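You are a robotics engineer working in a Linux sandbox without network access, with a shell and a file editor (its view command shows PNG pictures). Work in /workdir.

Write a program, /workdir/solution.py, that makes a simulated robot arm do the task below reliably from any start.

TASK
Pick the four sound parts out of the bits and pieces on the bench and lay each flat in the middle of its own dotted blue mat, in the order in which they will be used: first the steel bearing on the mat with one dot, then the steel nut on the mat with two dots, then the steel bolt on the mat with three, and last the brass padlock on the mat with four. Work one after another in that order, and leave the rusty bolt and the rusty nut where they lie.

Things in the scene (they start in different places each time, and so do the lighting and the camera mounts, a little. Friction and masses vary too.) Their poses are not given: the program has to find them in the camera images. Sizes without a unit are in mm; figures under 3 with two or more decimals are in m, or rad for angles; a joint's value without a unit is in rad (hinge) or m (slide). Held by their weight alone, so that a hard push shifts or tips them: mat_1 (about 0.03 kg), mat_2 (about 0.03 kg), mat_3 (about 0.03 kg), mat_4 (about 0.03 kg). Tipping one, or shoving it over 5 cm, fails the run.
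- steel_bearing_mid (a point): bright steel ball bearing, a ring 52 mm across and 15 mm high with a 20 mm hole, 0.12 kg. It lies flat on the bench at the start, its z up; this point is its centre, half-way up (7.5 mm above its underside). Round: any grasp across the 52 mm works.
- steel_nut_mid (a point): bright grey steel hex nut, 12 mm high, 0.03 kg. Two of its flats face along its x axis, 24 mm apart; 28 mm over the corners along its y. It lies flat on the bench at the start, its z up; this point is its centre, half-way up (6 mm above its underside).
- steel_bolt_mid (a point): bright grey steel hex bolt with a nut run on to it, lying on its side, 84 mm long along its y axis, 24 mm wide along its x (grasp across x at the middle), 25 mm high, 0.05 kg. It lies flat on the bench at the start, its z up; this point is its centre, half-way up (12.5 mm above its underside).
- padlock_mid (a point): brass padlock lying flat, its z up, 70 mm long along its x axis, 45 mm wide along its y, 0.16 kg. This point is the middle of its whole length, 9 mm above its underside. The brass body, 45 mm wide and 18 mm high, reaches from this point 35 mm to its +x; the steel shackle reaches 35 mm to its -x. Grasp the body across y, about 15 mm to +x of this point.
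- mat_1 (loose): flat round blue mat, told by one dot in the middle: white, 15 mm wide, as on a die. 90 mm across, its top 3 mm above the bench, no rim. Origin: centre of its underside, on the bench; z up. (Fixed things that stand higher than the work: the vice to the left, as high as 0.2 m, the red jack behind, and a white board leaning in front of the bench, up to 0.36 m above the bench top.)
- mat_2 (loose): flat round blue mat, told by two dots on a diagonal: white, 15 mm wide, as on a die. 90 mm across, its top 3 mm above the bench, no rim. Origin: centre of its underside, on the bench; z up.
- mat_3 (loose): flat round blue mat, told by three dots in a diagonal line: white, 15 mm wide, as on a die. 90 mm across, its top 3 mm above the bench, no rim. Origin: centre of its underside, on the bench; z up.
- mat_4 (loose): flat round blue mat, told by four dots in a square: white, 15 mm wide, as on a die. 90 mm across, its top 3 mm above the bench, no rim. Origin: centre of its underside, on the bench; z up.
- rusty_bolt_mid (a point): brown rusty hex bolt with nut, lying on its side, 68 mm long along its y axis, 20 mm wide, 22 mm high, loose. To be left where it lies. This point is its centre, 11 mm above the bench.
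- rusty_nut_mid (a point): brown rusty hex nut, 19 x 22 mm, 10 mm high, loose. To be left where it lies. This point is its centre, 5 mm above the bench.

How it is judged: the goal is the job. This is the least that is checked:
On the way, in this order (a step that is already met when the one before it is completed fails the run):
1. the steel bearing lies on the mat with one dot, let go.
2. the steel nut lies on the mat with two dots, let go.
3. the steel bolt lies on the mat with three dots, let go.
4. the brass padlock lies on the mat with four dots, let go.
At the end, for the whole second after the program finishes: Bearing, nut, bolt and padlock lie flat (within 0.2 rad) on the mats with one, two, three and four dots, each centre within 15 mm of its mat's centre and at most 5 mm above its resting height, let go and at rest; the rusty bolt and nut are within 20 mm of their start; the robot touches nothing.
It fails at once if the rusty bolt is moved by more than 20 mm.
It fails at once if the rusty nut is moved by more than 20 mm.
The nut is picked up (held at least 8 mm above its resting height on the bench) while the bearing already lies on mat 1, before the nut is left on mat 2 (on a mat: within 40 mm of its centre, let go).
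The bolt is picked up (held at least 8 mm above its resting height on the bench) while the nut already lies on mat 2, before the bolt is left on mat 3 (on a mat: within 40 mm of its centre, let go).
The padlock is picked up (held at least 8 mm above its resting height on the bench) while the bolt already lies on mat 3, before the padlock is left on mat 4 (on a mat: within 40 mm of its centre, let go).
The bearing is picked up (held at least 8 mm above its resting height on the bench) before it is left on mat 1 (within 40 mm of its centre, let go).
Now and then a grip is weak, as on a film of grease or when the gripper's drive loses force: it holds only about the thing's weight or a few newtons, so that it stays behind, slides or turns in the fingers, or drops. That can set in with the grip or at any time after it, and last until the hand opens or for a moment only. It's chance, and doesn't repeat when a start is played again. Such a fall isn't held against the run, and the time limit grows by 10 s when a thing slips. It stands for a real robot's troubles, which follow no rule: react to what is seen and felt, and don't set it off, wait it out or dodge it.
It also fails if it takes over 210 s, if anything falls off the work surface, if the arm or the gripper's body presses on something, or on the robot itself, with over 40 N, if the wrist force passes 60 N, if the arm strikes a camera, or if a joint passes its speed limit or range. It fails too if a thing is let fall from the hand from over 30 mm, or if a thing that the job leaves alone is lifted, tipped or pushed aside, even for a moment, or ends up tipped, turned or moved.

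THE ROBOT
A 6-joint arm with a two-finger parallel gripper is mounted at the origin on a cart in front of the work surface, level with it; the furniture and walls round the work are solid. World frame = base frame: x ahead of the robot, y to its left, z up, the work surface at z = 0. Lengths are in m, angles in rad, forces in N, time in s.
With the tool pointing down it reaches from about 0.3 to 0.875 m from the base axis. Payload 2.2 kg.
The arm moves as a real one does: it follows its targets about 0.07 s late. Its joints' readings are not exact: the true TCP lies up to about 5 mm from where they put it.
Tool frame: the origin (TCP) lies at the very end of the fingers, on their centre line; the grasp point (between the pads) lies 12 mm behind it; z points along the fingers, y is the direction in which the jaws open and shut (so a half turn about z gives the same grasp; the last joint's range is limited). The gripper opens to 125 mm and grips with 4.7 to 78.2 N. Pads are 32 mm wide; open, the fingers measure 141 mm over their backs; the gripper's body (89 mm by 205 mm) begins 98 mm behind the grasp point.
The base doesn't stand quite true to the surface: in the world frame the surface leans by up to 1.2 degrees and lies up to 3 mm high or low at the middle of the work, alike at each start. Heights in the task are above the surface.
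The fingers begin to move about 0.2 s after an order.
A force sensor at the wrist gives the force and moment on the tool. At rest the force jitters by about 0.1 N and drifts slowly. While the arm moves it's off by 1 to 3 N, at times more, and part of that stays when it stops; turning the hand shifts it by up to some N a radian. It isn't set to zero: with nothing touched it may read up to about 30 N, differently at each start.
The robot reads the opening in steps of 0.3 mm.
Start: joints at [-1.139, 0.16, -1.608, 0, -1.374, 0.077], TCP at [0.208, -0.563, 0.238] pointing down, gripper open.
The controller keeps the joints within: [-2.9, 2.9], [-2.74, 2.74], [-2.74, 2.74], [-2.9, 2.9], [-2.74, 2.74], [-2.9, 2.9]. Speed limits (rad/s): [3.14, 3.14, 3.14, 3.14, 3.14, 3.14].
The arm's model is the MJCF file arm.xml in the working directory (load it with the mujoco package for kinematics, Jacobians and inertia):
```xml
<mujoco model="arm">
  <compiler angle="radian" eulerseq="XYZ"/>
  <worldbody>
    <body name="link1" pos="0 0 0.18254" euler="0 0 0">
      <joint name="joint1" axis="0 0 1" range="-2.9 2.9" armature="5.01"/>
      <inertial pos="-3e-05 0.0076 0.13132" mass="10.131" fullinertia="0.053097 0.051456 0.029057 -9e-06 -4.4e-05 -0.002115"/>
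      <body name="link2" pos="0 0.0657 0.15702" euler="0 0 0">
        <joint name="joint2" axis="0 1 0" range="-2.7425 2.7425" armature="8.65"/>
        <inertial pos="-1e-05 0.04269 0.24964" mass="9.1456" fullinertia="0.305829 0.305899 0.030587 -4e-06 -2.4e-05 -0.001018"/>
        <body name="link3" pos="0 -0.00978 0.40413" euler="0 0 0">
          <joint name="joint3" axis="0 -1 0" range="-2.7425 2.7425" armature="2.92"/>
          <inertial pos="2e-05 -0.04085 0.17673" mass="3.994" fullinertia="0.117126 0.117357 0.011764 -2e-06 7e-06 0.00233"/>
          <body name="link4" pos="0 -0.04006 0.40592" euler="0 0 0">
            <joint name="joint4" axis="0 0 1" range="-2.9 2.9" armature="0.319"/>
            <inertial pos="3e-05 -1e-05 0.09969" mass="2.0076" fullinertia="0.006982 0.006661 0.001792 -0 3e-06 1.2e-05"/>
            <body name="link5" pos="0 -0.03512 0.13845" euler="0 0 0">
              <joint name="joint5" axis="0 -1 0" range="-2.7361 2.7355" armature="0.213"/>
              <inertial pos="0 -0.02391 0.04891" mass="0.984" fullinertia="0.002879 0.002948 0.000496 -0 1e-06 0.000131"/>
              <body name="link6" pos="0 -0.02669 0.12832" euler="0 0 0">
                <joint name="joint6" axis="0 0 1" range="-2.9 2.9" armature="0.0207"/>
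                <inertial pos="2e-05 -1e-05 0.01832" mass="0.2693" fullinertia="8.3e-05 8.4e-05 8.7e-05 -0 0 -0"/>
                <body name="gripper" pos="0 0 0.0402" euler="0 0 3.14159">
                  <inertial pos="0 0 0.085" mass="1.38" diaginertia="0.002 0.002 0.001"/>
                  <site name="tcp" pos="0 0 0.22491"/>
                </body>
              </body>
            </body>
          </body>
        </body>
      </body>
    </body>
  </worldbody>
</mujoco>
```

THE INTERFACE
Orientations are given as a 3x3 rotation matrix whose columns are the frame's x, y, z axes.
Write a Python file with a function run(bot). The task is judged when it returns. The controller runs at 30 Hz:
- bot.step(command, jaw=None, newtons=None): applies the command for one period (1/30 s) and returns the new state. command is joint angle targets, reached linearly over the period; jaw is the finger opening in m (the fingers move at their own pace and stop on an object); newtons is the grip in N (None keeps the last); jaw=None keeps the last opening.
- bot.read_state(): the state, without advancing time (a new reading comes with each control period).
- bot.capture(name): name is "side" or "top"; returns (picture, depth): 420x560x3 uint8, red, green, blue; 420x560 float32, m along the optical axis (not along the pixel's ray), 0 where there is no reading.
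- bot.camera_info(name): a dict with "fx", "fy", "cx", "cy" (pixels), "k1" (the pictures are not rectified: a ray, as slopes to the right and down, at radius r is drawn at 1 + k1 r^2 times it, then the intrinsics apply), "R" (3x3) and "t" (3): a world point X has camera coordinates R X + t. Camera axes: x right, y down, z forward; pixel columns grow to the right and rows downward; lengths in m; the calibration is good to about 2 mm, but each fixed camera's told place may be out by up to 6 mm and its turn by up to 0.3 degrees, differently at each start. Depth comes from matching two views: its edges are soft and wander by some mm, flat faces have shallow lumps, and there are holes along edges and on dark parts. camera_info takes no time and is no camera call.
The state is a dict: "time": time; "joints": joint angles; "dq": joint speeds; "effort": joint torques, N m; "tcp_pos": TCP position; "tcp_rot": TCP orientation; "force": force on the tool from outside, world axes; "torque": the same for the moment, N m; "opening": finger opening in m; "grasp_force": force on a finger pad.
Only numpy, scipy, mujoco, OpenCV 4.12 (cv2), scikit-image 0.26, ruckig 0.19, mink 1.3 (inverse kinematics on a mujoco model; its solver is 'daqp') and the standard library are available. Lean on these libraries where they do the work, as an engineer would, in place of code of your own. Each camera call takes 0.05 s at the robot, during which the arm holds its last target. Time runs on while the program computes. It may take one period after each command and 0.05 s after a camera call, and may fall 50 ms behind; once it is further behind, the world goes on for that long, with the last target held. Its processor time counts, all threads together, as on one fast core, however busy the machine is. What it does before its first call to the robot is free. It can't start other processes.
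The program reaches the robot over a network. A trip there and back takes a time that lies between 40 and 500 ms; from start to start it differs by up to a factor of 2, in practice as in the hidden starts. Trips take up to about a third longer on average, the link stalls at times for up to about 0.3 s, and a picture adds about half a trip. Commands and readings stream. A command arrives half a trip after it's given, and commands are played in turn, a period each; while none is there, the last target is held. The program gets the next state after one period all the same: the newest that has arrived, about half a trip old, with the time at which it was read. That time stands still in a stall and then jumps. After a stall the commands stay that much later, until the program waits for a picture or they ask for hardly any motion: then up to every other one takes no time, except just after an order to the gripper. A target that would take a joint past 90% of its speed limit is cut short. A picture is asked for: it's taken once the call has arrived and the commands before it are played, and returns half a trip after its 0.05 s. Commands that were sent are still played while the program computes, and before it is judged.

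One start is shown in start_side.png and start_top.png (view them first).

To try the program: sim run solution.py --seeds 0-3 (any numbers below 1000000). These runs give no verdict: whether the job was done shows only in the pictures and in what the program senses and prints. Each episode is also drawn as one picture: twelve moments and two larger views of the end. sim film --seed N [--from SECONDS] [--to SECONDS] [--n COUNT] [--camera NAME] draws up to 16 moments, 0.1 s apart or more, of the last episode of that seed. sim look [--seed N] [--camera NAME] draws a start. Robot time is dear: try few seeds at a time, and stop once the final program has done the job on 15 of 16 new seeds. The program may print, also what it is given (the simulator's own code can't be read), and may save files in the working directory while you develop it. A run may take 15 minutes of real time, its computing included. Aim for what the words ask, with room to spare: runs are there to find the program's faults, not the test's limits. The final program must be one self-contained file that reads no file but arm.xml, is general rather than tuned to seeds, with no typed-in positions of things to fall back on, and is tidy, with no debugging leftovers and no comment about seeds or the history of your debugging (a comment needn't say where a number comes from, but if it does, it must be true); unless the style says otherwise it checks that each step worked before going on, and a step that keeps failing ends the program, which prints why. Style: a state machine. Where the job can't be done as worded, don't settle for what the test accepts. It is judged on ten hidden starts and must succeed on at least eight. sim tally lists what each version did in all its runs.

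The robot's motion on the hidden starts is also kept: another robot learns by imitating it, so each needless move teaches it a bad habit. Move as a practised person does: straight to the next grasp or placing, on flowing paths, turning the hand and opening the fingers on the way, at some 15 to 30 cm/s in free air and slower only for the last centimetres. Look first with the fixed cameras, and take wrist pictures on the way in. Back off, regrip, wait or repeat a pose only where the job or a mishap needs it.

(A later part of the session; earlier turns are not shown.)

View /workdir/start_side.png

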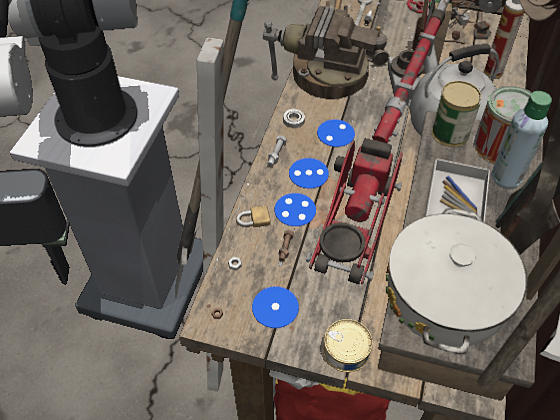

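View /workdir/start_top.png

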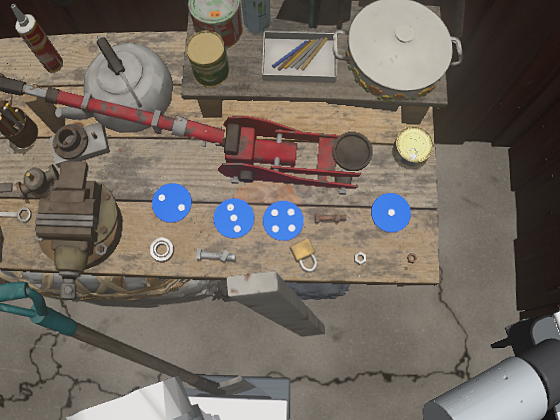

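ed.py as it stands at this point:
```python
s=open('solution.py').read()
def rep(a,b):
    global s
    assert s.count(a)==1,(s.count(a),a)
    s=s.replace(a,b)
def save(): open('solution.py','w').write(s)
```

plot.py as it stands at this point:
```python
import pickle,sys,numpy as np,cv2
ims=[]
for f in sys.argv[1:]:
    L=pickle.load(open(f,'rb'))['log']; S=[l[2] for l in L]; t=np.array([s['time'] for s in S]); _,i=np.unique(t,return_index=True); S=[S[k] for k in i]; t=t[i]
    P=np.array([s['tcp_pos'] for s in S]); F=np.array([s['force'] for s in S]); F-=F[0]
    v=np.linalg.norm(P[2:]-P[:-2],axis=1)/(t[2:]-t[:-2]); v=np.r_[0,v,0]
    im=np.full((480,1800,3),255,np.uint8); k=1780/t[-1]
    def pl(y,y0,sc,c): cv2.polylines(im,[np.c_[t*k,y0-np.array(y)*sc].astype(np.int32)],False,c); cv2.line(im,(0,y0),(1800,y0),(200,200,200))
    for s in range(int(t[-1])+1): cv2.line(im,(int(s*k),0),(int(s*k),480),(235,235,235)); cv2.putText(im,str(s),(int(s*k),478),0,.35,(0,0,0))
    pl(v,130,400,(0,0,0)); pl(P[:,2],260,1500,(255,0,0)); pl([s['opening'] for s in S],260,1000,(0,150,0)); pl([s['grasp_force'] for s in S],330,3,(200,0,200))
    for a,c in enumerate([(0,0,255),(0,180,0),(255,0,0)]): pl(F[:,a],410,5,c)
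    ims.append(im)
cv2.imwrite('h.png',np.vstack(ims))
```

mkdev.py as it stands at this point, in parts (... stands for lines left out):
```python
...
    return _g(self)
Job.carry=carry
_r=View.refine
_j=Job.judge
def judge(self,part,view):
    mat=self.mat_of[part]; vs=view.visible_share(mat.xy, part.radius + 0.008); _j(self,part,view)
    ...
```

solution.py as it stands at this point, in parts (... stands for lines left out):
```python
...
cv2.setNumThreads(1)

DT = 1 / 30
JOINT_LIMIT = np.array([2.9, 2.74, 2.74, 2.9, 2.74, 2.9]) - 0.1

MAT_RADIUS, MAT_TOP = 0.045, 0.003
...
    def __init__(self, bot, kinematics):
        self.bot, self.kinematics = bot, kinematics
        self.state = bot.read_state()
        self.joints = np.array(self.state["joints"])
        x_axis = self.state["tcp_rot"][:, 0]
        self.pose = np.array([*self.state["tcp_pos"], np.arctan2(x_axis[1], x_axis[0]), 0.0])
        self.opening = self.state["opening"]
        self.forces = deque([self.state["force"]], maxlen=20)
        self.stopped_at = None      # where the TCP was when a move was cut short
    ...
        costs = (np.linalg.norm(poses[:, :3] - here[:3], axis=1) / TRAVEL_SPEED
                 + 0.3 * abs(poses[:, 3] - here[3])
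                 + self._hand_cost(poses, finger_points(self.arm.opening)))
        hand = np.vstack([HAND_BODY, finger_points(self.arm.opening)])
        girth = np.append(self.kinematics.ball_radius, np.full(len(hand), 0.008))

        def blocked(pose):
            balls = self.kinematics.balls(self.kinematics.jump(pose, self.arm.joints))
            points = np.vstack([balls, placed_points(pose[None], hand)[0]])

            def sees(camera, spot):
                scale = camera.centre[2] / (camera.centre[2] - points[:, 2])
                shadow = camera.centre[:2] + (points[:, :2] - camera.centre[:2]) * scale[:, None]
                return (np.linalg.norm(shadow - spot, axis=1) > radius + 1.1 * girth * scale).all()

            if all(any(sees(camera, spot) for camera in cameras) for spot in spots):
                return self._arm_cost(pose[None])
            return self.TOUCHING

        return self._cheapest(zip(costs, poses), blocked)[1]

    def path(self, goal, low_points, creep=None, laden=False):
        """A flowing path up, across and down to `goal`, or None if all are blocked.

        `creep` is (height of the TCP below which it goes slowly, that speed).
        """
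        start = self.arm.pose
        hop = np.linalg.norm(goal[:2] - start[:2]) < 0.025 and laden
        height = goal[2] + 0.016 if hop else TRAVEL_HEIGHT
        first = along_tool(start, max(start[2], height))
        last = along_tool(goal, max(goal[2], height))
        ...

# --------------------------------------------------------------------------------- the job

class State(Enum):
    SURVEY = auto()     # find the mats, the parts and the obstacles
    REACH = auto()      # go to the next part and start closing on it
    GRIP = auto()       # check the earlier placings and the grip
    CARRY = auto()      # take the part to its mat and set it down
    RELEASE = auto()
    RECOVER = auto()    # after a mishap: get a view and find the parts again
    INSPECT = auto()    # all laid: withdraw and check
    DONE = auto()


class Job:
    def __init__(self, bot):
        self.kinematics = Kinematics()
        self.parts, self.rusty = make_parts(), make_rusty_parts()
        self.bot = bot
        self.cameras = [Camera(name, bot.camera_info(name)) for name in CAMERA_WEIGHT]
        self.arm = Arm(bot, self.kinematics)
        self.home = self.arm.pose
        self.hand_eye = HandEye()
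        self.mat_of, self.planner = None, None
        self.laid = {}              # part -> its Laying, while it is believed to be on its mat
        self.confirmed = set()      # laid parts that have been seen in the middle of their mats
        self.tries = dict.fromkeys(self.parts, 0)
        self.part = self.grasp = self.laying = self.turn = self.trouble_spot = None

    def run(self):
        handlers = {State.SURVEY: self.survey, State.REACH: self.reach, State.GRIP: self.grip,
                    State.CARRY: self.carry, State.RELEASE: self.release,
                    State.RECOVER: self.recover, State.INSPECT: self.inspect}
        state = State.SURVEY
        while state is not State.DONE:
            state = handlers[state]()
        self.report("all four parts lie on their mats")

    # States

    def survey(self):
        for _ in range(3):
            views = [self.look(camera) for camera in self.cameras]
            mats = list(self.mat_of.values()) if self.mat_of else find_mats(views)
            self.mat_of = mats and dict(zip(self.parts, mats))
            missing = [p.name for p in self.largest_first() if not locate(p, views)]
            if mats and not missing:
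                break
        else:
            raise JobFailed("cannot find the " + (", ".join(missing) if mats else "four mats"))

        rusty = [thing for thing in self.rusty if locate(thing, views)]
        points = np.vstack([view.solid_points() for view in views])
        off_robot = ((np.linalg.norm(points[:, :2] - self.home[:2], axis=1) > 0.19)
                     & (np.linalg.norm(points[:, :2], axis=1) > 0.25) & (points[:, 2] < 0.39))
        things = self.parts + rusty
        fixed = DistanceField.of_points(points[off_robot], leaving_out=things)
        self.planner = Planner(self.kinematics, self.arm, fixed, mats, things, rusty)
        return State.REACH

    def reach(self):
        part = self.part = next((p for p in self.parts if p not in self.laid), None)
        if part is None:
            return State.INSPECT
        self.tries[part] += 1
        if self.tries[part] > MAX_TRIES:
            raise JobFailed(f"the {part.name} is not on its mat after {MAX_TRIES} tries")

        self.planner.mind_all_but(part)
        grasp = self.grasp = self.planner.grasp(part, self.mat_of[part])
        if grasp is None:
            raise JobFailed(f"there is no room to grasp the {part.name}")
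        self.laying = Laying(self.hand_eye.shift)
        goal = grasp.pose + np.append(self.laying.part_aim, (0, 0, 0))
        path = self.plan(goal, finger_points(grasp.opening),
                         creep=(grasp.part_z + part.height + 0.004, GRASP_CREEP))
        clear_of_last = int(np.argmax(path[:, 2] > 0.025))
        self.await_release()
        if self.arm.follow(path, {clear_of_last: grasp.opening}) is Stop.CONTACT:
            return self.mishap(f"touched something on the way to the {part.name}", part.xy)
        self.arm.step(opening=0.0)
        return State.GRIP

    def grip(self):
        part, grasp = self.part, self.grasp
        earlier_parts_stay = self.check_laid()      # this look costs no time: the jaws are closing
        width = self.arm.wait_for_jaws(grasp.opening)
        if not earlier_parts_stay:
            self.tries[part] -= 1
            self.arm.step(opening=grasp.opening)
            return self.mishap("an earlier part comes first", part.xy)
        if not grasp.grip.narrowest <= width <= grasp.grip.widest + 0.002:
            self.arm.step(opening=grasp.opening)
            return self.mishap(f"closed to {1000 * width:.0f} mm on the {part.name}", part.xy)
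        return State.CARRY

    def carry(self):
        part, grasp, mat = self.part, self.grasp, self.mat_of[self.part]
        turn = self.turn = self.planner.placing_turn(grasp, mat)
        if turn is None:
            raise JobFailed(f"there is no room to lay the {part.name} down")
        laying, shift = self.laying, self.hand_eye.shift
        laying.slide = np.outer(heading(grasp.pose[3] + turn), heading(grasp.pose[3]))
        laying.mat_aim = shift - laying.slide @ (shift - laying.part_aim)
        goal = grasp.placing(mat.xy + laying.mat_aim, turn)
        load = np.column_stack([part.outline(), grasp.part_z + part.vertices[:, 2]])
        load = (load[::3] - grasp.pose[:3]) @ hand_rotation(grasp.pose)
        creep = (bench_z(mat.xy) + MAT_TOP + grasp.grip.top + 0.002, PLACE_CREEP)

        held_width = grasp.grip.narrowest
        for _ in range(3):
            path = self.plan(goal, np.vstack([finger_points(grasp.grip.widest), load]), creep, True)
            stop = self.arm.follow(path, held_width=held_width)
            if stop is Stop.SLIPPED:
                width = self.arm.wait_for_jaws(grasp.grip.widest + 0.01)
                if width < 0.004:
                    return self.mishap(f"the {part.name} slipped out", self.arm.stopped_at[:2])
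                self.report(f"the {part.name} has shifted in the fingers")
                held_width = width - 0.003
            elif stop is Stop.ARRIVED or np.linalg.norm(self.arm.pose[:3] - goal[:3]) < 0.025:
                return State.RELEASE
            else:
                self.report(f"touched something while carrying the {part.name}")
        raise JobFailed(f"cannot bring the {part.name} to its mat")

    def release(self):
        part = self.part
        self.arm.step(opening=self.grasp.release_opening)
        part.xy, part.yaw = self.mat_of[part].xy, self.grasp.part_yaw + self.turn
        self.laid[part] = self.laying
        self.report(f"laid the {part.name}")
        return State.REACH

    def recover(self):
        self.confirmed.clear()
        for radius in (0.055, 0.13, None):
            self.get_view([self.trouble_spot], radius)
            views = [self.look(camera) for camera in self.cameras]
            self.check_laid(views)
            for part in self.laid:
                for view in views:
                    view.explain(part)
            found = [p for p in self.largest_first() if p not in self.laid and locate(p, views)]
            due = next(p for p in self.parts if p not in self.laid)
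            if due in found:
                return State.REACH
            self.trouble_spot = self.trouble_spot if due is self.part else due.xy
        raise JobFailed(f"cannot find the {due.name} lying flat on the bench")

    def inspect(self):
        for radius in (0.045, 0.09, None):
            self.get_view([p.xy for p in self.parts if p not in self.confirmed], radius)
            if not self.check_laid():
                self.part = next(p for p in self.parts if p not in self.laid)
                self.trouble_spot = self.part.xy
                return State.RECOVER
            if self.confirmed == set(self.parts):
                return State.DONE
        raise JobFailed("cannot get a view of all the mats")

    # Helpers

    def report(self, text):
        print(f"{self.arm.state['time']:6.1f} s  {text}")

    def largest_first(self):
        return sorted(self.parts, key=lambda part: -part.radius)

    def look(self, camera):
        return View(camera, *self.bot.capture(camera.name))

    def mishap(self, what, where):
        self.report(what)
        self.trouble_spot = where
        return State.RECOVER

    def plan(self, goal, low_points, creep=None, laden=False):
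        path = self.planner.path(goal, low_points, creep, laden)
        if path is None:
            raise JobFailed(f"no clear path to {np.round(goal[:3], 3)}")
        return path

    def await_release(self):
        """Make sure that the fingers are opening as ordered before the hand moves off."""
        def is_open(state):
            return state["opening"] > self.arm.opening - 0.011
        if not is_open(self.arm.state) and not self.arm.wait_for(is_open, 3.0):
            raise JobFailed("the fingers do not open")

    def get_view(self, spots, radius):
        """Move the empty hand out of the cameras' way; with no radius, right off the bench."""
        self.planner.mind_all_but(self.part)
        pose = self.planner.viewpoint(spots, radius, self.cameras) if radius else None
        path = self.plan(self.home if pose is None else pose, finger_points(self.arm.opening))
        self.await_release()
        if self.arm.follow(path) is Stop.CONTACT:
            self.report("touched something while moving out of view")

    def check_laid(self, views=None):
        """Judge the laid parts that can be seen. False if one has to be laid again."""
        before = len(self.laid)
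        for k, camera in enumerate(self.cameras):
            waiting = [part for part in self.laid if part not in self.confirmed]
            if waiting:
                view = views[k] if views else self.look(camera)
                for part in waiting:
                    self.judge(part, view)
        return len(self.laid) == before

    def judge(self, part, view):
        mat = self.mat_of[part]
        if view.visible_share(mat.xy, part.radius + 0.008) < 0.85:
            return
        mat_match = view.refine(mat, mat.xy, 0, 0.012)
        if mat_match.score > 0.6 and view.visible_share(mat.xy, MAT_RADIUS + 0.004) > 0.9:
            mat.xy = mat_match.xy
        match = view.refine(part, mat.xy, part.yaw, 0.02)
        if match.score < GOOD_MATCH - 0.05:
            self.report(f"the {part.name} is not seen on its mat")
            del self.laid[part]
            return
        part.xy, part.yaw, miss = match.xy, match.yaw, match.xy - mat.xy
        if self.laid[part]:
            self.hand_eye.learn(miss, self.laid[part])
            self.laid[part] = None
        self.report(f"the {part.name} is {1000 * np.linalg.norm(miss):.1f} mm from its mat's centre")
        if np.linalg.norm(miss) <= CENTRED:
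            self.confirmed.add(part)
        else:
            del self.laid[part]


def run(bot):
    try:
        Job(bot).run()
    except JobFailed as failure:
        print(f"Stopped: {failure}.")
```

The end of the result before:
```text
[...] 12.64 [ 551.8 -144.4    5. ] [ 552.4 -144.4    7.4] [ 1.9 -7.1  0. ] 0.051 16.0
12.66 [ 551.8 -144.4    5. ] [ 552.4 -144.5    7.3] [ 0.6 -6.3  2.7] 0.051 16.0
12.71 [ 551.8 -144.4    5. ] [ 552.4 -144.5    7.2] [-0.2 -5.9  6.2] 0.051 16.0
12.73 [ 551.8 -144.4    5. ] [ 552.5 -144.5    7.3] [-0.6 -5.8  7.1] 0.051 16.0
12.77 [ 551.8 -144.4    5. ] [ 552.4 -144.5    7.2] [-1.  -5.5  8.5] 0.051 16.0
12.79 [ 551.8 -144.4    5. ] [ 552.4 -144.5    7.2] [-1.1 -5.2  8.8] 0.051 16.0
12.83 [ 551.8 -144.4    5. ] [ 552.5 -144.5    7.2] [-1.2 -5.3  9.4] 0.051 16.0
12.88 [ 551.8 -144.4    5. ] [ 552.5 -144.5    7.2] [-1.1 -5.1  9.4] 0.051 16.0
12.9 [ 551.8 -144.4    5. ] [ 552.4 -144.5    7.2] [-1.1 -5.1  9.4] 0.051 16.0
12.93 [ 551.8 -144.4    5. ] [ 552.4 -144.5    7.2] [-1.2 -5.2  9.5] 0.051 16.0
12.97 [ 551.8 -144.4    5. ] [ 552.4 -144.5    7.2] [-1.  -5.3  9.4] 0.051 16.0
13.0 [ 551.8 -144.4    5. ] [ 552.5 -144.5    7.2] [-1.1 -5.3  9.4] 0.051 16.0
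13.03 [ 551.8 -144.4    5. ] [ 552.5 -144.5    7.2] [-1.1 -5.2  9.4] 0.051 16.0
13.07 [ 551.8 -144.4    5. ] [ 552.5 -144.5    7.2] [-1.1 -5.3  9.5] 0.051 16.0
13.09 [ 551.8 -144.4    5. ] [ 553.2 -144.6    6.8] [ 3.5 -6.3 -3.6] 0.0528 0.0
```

```bash
cd /workdir; python - <<'E'
from ed import *
rep('''JOINT_LIMIT =''','''START_TARGET = np.array([-1.139, 0.16, -1.608, 0, -1.374, 0.077])   # held at the start
JOINT_LIMIT =''')
rep('''        self.joints = np.array(self.state["joints"])
        x_axis = self.state["tcp_rot"][:, 0]
        self.pose = np.array([*self.state["tcp_pos"], np.arctan2(x_axis[1], x_axis[0]), 0.0])
''','''        self.joints = START_TARGET
        position, rotation = kinematics.forward(self.joints)
        self.pose = np.array([*position, np.arctan2(rotation[1, 0], rotation[0, 0]), 0.0])
''')
# visibility as a planner method
a=s.index("        hand = np.vstack([HAND_BODY, finger_points(self.arm.opening)])"); b=s.index("    def path(self")
import ed
ed.s=ed.s[:ed.s.index("        hand = np.vstack([HAND_BODY, finger_points(self.arm.opening)])")]+'''
        def blocked(pose):
            if (self.sight(pose, cameras, spots).max(axis=0) < radius).any():
                return self.TOUCHING
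            return self._arm_cost(pose[None])

        return self._cheapest(zip(costs, poses), blocked)[1]

    def sight(self, pose, cameras, spots):
        """For each camera and each spot on the bench, the radius the robot leaves in view."""
        hand = placed_points(pose[None], np.vstack([HAND_BODY, finger_points(self.arm.opening)]))[0]
        balls = self.kinematics.balls(self.kinematics.jump(pose, self.arm.joints))
        points = np.vstack([balls, hand])
        girth = np.append(self.kinematics.ball_radius, np.full(len(hand), 0.008))
        radii = []
        for camera in cameras:
            scale = camera.centre[2] / (camera.centre[2] - points[:, 2])
            shadow = camera.centre[:2] + (points[:, :2] - camera.centre[:2]) * scale[:, None]
            radii.append([(np.linalg.norm(shadow - spot, axis=1) - 1.1 * girth * scale).min()
                          for spot in spots])
        return np.array(radii)

'''+ed.s[ed.s.index("    def path(self"):]
ed.s=ed.s[:ed.s.index("class State(Enum)")]+'''class State(Enum):
    SURVEY = auto()     # find the mats, the parts and the obstacles
    REACH = auto()      # go to the first part that is not on its mat
    GRIP = auto()       # close on it; check the earlier placings and the grip
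    CARRY = auto()      # take it to its mat and set it down
    RELEASE = auto()
    RECOVER = auto()    # after a mishap: get a view and find the parts again
    INSPECT = auto()    # all laid: withdraw and check
    DONE = auto()


class Job:
    def __init__(self, bot):
        self.kinematics = Kinematics()
        self.parts, self.rusty = make_parts(), make_rusty_parts()
        self.bot = bot
        self.cameras = [Camera(name, bot.camera_info(name)) for name in CAMERA_WEIGHT]
        self.arm = Arm(bot, self.kinematics)
        self.home = self.arm.pose
        self.hand_eye = HandEye()
        self.mat_of = self.planner = None
        self.laid = set()           # parts believed to lie in the middle of their mats
        self.confirmed = set()      # laid parts that have been seen there
        self.layings = {}           # part -> how it was laid, until the result is seen
        self.tries = dict.fromkeys(self.parts, 0)
        self.part = self.grasp = self.laying = self.turn = None     # the work in hand
        self.trouble_spot = None

    def run(self):
        handlers = {State.SURVEY: self.survey, State.REACH: self.reach, State.GRIP: self.grip,
                    State.CARRY: self.carry, State.RELEASE: self.release,
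                    State.RECOVER: self.recover, State.INSPECT: self.inspect}
        state = State.SURVEY
        while state is not State.DONE:
            state = handlers[state]()
        self.report("all four parts lie on their mats")

    # States

    def survey(self):
        mats = None
        for _ in range(3):
            views = [self.look(camera) for camera in self.cameras]
            mats = mats or find_mats(views)
            missing = [p.name for p in self.largest_first() if not locate(p, views)]
            if mats and not missing:
                break
        else:
            raise JobFailed("cannot find the " + (", ".join(missing) if mats else "four mats"))
        self.mat_of = dict(zip(self.parts, mats))

        rusty = [thing for thing in self.rusty if locate(thing, views)]
        points = np.vstack([view.solid_points() for view in views])
        off_robot = ((np.linalg.norm(points[:, :2] - self.home[:2], axis=1) > 0.19)
                     & (np.linalg.norm(points[:, :2], axis=1) > 0.25) & (points[:, 2] < 0.39))
        things = self.parts + rusty
        fixed = DistanceField.of_points(points[off_robot], leaving_out=things)
        self.planner = Planner(self.kinematics, self.arm, fixed, mats, things, rusty)
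        return State.REACH

    def reach(self):
        part = self.due()
        if part is None:
            return State.INSPECT
        self.part = part
        self.count_try()
        self.planner.mind_all_but(part)
        grasp = self.grasp = self.planner.grasp(part, self.mat_of[part])
        if grasp is None:
            raise JobFailed(f"there is no room to grasp the {part.name}")
        self.laying = Laying(self.hand_eye.shift)
        goal = grasp.pose + np.append(self.laying.part_aim, (0, 0, 0))
        creep = (grasp.part_z + part.height + 0.004, GRASP_CREEP)
        if self.move_empty(goal, grasp.opening, creep) is Stop.CONTACT:
            return self.mishap(f"touched something on the way to the {part.name}", part.xy)
        return State.GRIP

    def grip(self):
        part, grasp = self.part, self.grasp
        self.arm.step(opening=0.0)
        setback = self.check_laid()         # the picture is taken while the jaws close
        width = self.arm.wait_for_jaws(grasp.opening)
        fits = grasp.grip.narrowest <= width <= grasp.grip.widest + 0.002
        if not setback and fits and self.arm.state["grasp_force"] > GRIP_FORCE / 2:
            return State.CARRY

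        self.arm.step(opening=grasp.opening)
        if setback:
            self.tries[part] -= 1
            return setback
        if not fits:
            return self.mishap(f"closed to {1000 * width:.0f} mm on the {part.name}", part.xy)
        self.report(f"the grip on the {part.name} is weak")
        self.count_try()
        self.await_opening(0.002)
        return State.GRIP

    def carry(self):
        part, grasp, mat = self.part, self.grasp, self.mat_of[self.part]
        turn = self.turn = self.planner.placing_turn(grasp, mat)
        if turn is None:
            raise JobFailed(f"there is no room to lay the {part.name} down")
        laying, shift = self.laying, self.hand_eye.shift
        laying.slide = np.outer(heading(grasp.pose[3] + turn), heading(grasp.pose[3]))
        laying.mat_aim = shift - laying.slide @ (shift - laying.part_aim)
        goal = grasp.placing(mat.xy + laying.mat_aim, turn)
        load = np.column_stack([part.outline(), grasp.part_z + part.vertices[:, 2]])
        load = (load[::3] - grasp.pose[:3]) @ hand_rotation(grasp.pose)
        low_points = np.vstack([finger_points(grasp.grip.widest), load])
        creep = (bench_z(mat.xy) + MAT_TOP + grasp.grip.top + 0.002, PLACE_CREEP)

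        held_width = grasp.grip.narrowest
        for _ in range(3):
            stop = self.arm.follow(self.plan(goal, low_points, creep, True), held_width=held_width)
            if stop is Stop.SLIPPED:
                width = self.arm.wait_for_jaws(grasp.opening)
                if width < 0.003:
                    return self.mishap(f"the {part.name} slipped out", self.arm.stopped_at[:2])
                self.report(f"the {part.name} has shifted in the fingers")
                held_width = width - 0.002
            elif stop is Stop.ARRIVED or np.linalg.norm(self.arm.pose[:3] - goal[:3]) < 0.025:
                return State.RELEASE
            else:
                self.report(f"touched something while carrying the {part.name}")
        raise JobFailed(f"cannot bring the {part.name} to its mat")

    def release(self):
        part = self.part
        self.arm.step(opening=self.grasp.release_opening)
        part.xy, part.yaw = self.mat_of[part].xy, self.grasp.part_yaw + self.turn
        self.laid.add(part)
        self.layings[part] = self.laying
        self.report(f"laid the {part.name}")
        return State.REACH

    def recover(self):
        self.confirmed.clear()      # a falling part may have knocked another
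        for radius in (0.06, 0.13, None):
            self.get_view([self.trouble_spot], radius)
            views = [self.look(camera) for camera in self.cameras]
            for view in views:
                self.judge_laid(view)
            for part, view in itertools.product(self.laid, views):
                view.explain(part)
            due = self.due()
            found = [p for p in self.largest_first() if p not in self.laid and locate(p, views)]
            if due in found:
                if np.linalg.norm(due.xy - self.mat_of[due].xy) <= CENTRED:
                    self.laid.add(due)
                    self.confirmed.add(due)
                return State.REACH
            if due is not self.part:
                self.trouble_spot = due.xy
        raise JobFailed(f"cannot find the {due.name} lying flat on the bench")

    def inspect(self):
        for radius in (0.045, 0.09, None):
            self.get_view([p.xy for p in self.parts if p not in self.confirmed], radius)
            setback = self.check_laid()
            if setback or self.confirmed == set(self.parts):
                return setback or State.DONE
        raise JobFailed("cannot get a view of all the mats")

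    # Helpers

    def report(self, text):
        print(f"{self.arm.state['time']:6.1f} s  {text}")

    def mishap(self, what, where):
        self.report(what)
        self.trouble_spot = where
        return State.RECOVER

    def count_try(self):
        self.tries[self.part] += 1
        if self.tries[self.part] > MAX_TRIES:
            raise JobFailed(f"the {self.part.name} is not on its mat after {MAX_TRIES} tries")

    def due(self):
        return next((part for part in self.parts if part not in self.laid), None)

    def largest_first(self):
        return sorted(self.parts, key=lambda part: -part.radius)

    def look(self, camera):
        return View(camera, *self.bot.capture(camera.name))

    def plan(self, goal, low_points, creep=None, laden=False):
        path = self.planner.path(goal, low_points, creep, laden)
        if path is None:
            raise JobFailed(f"no clear path to {np.round(goal[:3], 3)}")
        return path

    def await_opening(self, short_by):
        def is_open(state):
            return state["opening"] > self.arm.opening - short_by
        if not is_open(self.arm.state) and not self.arm.wait_for(is_open, 3.0):
            raise JobFailed("the fingers do not open")

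    def move_empty(self, goal, opening, creep=None):
        """Move off once the fingers have let go, and set their opening on the way."""
        path = self.plan(goal, finger_points(opening), creep)
        self.await_opening(0.012)
        clear_of_parts = int(np.argmax(path[:, 2] > 0.025))
        return self.arm.follow(path, {clear_of_parts: opening})

    def get_view(self, spots, radius):
        """Move the empty hand out of the cameras' way; with no radius, right off the bench."""
        self.planner.mind_all_but(self.part)
        pose = self.planner.viewpoint(spots, radius, self.cameras) if radius else None
        opening = self.arm.opening or self.grasp.opening
        if self.move_empty(self.home if pose is None else pose, opening) is Stop.CONTACT:
            self.report("touched something while moving out of view")

    def check_laid(self):
        """Look at the unconfirmed placings that are in sight. Gives the state that mends one."""
        cameras, strays = list(self.cameras), []
        while cameras and self.laid - self.confirmed:
            spots = [part.xy for part in self.laid - self.confirmed]
            sight = self.planner.sight(self.arm.pose, cameras, spots).max(axis=1)
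            if sight.max() < 0.01:
                break
            strays += self.judge_laid(self.look(cameras.pop(sight.argmax())))
        if strays:
            return self.mishap(f"the {strays[0].name} is not seen on its mat", strays[0].xy)
        if self.due() is not None and (self.due() is not self.part or self.arm.opening > 0):
            return State.REACH
        return None

    def judge_laid(self, view):
        """Confirm or reject the unconfirmed placings in a view. Gives the parts not found."""
        strays = []
        for part in [p for p in self.parts if p in self.laid - self.confirmed]:
            mat = self.mat_of[part]
            if view.visible_share(mat.xy, part.radius + 0.008) < 0.85:
                continue
            if view.visible_share(mat.xy, MAT_RADIUS + 0.004) > 0.9:
                match = view.refine(mat, mat.xy, 0, 0.012)
                mat.xy = match.xy if match.score > GOOD_MATCH else mat.xy
            match = view.refine(part, mat.xy, part.yaw, 0.02)
            laying = self.layings.pop(part, None)
            if match.score < GOOD_MATCH - 0.05:
                self.laid.remove(part)
                strays.append(part)
                continue
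            part.xy, part.yaw, miss = match.xy, match.yaw, match.xy - mat.xy
            if laying:
                self.hand_eye.learn(miss, laying)
            self.report(f"the {part.name} is {1000 * np.linalg.norm(miss):.1f} mm off centre")
            if np.linalg.norm(miss) <= CENTRED:
                self.confirmed.add(part)
            else:
                self.laid.remove(part)
        return strays


def run(bot):
    try:
        Job(bot).run()
    except JobFailed as failure:
        print(f"Stopped: {failure}.")
'''
rep('''        cameras, strays = list(self.cameras), []
''','''        cameras, strays, laid_before = list(self.cameras), [], set(self.laid)
''')
rep('''        if self.due() is not None and (self.due() is not self.part or self.arm.opening > 0):
            return State.REACH
        return None
''','''        return None if self.laid == laid_before else State.REACH
''')
save()
m=open('mkdev.py').read()
a=m.index('_j=Job.judge'); b=m.index("'''+extra")
m=m[:a]+'''def refine(self,thing,xy,yaw,within,may_turn=True):
    r=_r(self,thing,xy,yaw,within,may_turn)
    if within==0.02: print(f"      judge {thing.name} {self.camera.name} score {r.score:.2f} vis {self.visible_share(xy,thing.radius+.008):.2f} miss {((r.xy-xy)*1e3).round(1)}")
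    return r
View.refine=refine
'''+m[b:]
open('mkdev.py','w').write(m)
E
python mkdev.py; rm logs/*; sim run dev.py --seeds 9,17,20,23; python plot.py logs/*
```

View /workdir/h.png

```text
seed 9: ran (29.74 s, 0.71 s of it while the program computed)
  peaks (forces smoothed over 0.04 s; joint_speed as a share of its limit): {'wrist_N': 22.98, 'joint_speed': 0.36}
  printed:
       4.7 bearing at [ 0.456 -0.414] yaw 0 hand [0. 0.] c0.0 width 0.0510 F 16.0 shift [0. 0.]
       7.0 s  laid the bearing
          judge bearing side score 0.66 vis 1.00 miss [-1.  1.]
      10.8 s  the bearing is 1.4 mm off centre
       11.7 nut at [0.469 0.126] yaw 29 hand [59.  0.] c0.0 width 0.0236 F 16.0 shift [ 0.  -0.8]
      14.1 s  laid the nut
          judge nut side score 0.74 vis 1.00 miss [2. 4.]
      16.7 s  the nut is 4.5 mm off centre
       17.5 bolt at [ 0.458 -0.183] yaw 330 hand [-30.   0.] c2.5 width 0.0835 F 16.0 shift [-3.1 -2. ]
      20.0 s  laid the bolt
          judge bolt side score 0.74 vis 1.00 miss [-1.  2.]
      22.6 s  the bolt is 2.2 mm off centre
       23.4 padlock at [0.466 0.008] yaw 19 hand [19.  0.] c0.0 width 0.0451 F 16.0 shift [-3.1 -2.3]
      25.9 s  laid the padlock
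          judge padlock side score 0.53 vis 0.87 miss [-1.  4.]
      27.6 s  the padlock is 4.1 mm off centre
      27.6 s  all four parts lie on their mats
    logs/26799_1788.pkl
seed 17: ran (61.1 s, 2.9 s of it while the program computed)
  peaks (forces smoothed over 0.04 s; joint_speed as a share of its limit): {'wrist_N': 23.03, 'joint_speed': 0.39}
  printed:
       4.8 bearing at [ 0.452 -0.184] yaw 0 hand [-15.   0.] c0.0 width 0.0510 F 16.0 shift [0. 0.]
       7.6 s  laid the bearing
          judge bearing side score 0.68 vis 1.00 miss [-3. -2.]
      11.3 s  the bearing is 3.6 mm off centre
       12.1 nut at [0.461 0.12 ] yaw 45 hand [75.  0.] c0.0 width 0.0239 F 16.0 shift [0.7 2.1]
      15.0 s  laid the nut
          judge nut top score 0.71 vis 1.00 miss [-1. -1.]
      18.1 s  the nut is 1.4 mm off centre
       18.8 bolt at [ 0.458 -0.304] yaw 6 hand [-84.   0.] c0.0 width 0.0233 F 15.8 shift [1.9 2.4]
      22.2 s  laid the bolt
      25.6 s  closed to 51 mm on the padlock
          judge bearing top score 0.70 vis 1.00 miss [-1. -5.]
      27.3 s  the bearing is 5.1 mm off centre
      30.6 s  closed to 52 mm on the padlock
          judge bearing top score 0.70 vis 1.00 miss [-1. -5.]
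      32.3 s  the bearing is 5.1 mm off centre
      35.6 s  closed to 50 mm on the padlock
          judge bearing top score 0.69 vis 1.00 miss [-1. -5.]
      37.3 s  the bearing is 5.1 mm off centre
      40.7 s  closed to 51 mm on the padlock
          judge bearing top score 0.70 vis 1.00 miss [-1. -5.]
      42.4 s  the bearing is 5.1 mm off centre
      45.7 s  closed to 51 mm on the padlock
          judge bearing top score 0.70 vis 1.00 miss [-1. -5.]
      47.5 s  the bearing is 5.1 mm off centre
       50.9 padlock at [ 0.542 -0.263] yaw 343 hand [-17.   0.] c0.0 width 0.0448 F 16.0 shift [1.9 2.4]
      54.3 s  laid the padlock
          judge nut side score 0.64 vis 1.00 miss [-3.  2.]
      55.9 s  the nut is 3.6 mm off centre
          judge bolt side score 0.74 vis 0.94 miss [-2.  5.]
      55.9 s  the bolt is 5.4 mm off centre
          judge padlock side score 0.49 vis 0.86 miss [1.2 3.1]
      57.0 s  the padlock is not seen on its mat
          judge bearing top score 0.70 vis 1.00 miss [-1. -5.]
      57.9 s  the bearing is 5.1 mm off centre
          judge nut top score 0.71 vis 1.00 miss [-1. -1.]
      57.9 s  the nut is 1.4 mm off centre
          judge bolt top score 0.72 vis 1.00 miss [1. 0.]
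      57.9 s  the bolt is 1.0 mm off centre
      59.5 s  all four parts lie on their mats
    logs/26877_1786.pkl
seed 20: ran (44.08 s, 0.79 s of it while the program computed)
  peaks (forces smoothed over 0.04 s; joint_speed as a share of its limit): {'wrist_N': 6.08, 'joint_speed': 0.56}
  printed:
       6.2 bearing at [ 0.459 -0.011] yaw 0 hand [15.  0.] c0.0 width 0.0510 F 16.0 shift [0. 0.]
       8.4 s  laid the bearing
       11.9 nut at [ 0.462 -0.202] yaw 55 hand [-35.   0.] c0.0 width 0.0239 F 16.0 shift [0. 0.]
      14.8 s  laid the nut
          judge bearing top score 0.71 vis 1.00 miss [ 3. -8.]
      18.9 s  the bearing is 8.5 mm off centre
          judge nut top score 0.57 vis 1.00 miss [-0. -1.]
      18.9 s  the nut is 1.0 mm off centre
       24.0 bearing at [ 0.546 -0.049] yaw -15 hand [-15.   0.] c0.0 width 0.0510 F 16.0 shift [-3.1  6.2]
      25.5 s  laid the bearing
          judge bearing top score 0.68 vis 1.00 miss [-1. -2.]
      28.9 s  the bearing is 2.2 mm off centre
       29.8 bolt at [ 0.458 -0.425] yaw 345 hand [75.  0.] c0.0 width 0.0233 F 15.9 shift [-3.1  7. ]
      32.5 s  laid the bolt
          judge bolt side score 0.63 vis 1.00 miss [3. 1.]
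      36.4 s  the bolt is 3.2 mm off centre
       37.4 padlock at [0.456 0.118] yaw 21 hand [ 21. -16.] c0.0 width 0.0448 F 16.0 shift [-4.6  7.5]
      40.2 s  laid the padlock
          judge padlock side score 0.56 vis 1.00 miss [-1.  0.]
      41.8 s  the padlock is 1.0 mm off centre
      41.8 s  all four parts lie on their mats
    logs/26825_1790.pkl
seed 23: ran (71.93 s, 3.73 s of it while the program computed)
  peaks (forces smoothed over 0.04 s; joint_speed as a share of its limit): {'wrist_N': 4.86, 'joint_speed': 0.67}
  printed:
       5.1 bearing at [ 0.455 -0.193] yaw 0 hand [-30.   0.] c0.0 width 0.0513 F 16.0 shift [0. 0.]
       7.1 s  laid the bearing
          judge bearing side score 0.71 vis 1.00 miss [-3. -2.]
       9.8 s  the bearing is 3.6 mm off centre
       10.6 nut at [0.462 0.003] yaw 19 hand [-11.   8.] c0.0 width 0.0236 F 16.0 shift [0.9 2.3]
      12.7 s  laid the nut
          judge nut top score 0.66 vis 1.00 miss [1. 1.]
      16.5 s  the nut is 1.4 mm off centre
       17.3 bolt at [ 0.461 -0.305] yaw 349 hand [79.  0.] c0.0 width 0.0233 F 15.8 shift [0.6 1.9]
      20.2 s  laid the bolt
          judge bolt side score 0.60 vis 1.00 miss [ 4. -1.]
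      24.1 s  the bolt is 4.1 mm off centre
       24.9 padlock at [0.462 0.126] yaw 353 hand [83.  0.] c2.5 width 0.0685 F 16.0 shift [-2.4  2.6]
      28.0 s  laid the padlock
          judge padlock side score 0.44 vis 0.97 miss [-3.7  4.6]
      29.5 s  the padlock is not seen on its mat
          judge bearing top score 0.77 vis 1.00 miss [ 0. -6.]
      30.6 s  the bearing is 6.0 mm off centre
          judge bolt top score 0.70 vis 1.00 miss [ 7. -4.]
      30.6 s  the bolt is 8.1 mm off centre
          judge nut side score 0.79 vis 1.00 miss [-1.6  3.7]
      30.6 s  the nut is 4.0 mm off centre
       34.1 padlock at [ 0.546 -0.027] yaw 263 hand [-7.  0.] c2.5 width 0.0685 F 16.0 shift [-2.4  2.6]
      35.6 s  laid the padlock
          judge padlock side score 0.43 vis 0.97 miss [-3.7  4.6]
      37.1 s  the padlock is not seen on its mat
          judge bearing top score 0.76 vis 1.00 miss [ 0. -6.]
      38.2 s  the bearing is 6.0 mm off centre
          judge bolt top score 0.70 vis 1.00 miss [ 7. -4.]
      38.2 s  the bolt is 8.1 mm off centre
          judge nut side score 0.79 vis 1.00 miss [-1.6  3.7]
      38.2 s  the nut is 4.0 mm off centre
       41.7 padlock at [ 0.546 -0.027] yaw 263 hand [-7.  0.] c2.5 width 0.0685 F 16.0 shift [-2.4  2.6]
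      43.3 s  laid the padlock
          judge padlock side score 0.44 vis 0.96 miss [-3.7  4.6]
      44.8 s  the padlock is not seen on its mat
          judge bearing top score 0.76 vis 1.00 miss [ 0. -6.]
      45.9 s  the bearing is 6.0 mm off centre
          judge bolt top score 0.70 vis 1.00 miss [ 7. -4.]
      45.9 s  the bolt is 8.1 mm off centre
          judge nut side score 0.78 vis 1.00 miss [-1.6  3.7]
      45.9 s  the nut is 4.0 mm off centre
       49.4 padlock at [ 0.546 -0.027] yaw 263 hand [-7.  0.] c2.5 width 0.0685 F 16.0 shift [-2.4  2.6]
      51.0 s  laid the padlock
          judge padlock side score 0.44 vis 0.97 miss [-3.7  4.6]
      52.5 s  the padlock is not seen on its mat
          judge bearing top score 0.76 vis 1.00 miss [ 0. -6.]
      53.6 s  the bearing is 6.0 mm off centre
          judge bolt top score 0.70 vis 1.00 miss [ 7. -4.]
      53.6 s  the bolt is 8.1 mm off centre
          judge nut side score 0.79 vis 1.00 miss [-1.6  3.7]
      53.6 s  the nut is 4.0 mm off centre
       56.9 padlock at [ 0.546 -0.027] yaw 263 hand [-7.  0.] c2.5 width 0.0685 F 16.0 shift [-2.4  2.6]
      58.5 s  laid the padlock
          judge padlock side score 0.44 vis 0.97 miss [-3.7  4.6]
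      60.1 s  the padlock is not seen on its mat
          judge bearing top score 0.76 vis 1.00 miss [ 0. -6.]
      61.1 s  the bearing is 6.0 mm off centre
          judge bolt top score 0.70 vis 1.00 miss [ 7. -4.]
      61.1 s  the bolt is 8.1 mm off centre
          judge nut side score 0.79 vis 1.00 miss [-1.6  3.7]
      61.1 s  the nut is 4.0 mm off centre
       64.6 padlock at [ 0.546 -0.027] yaw 263 hand [-7.  0.] c2.5 width 0.0685 F 16.0 shift [-2.4  2.6]
      66.2 s  laid the padlock
          judge padlock side score 0.45 vis 0.97 miss [-3.7  4.6]
      67.8 s  the padlock is not seen on its mat
          judge bearing top score 0.77 vis 1.00 miss [ 0. -6.]
      68.8 s  the bearing is 6.0 mm off centre
          judge bolt top score 0.70 vis 1.00 miss [ 7. -4.]
      68.8 s  the bolt is 8.1 mm off centre
          judge nut side score 0.79 vis 0.99 miss [-1.6  3.7]
      68.8 s  the nut is 4.0 mm off centre
    Stopped: the padlock is not on its mat after 6 tries.
    logs/26905_1787.pkl
seed 9 drawn, picture: /workdir/pics/film_21_9.png
seed 17 drawn, picture: /workdir/pics/film_21_17.png
seed 20 drawn, picture: /workdir/pics/film_21_20.png
seed 23 drawn, picture: /workdir/pics/film_21_23.png
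4 run
```

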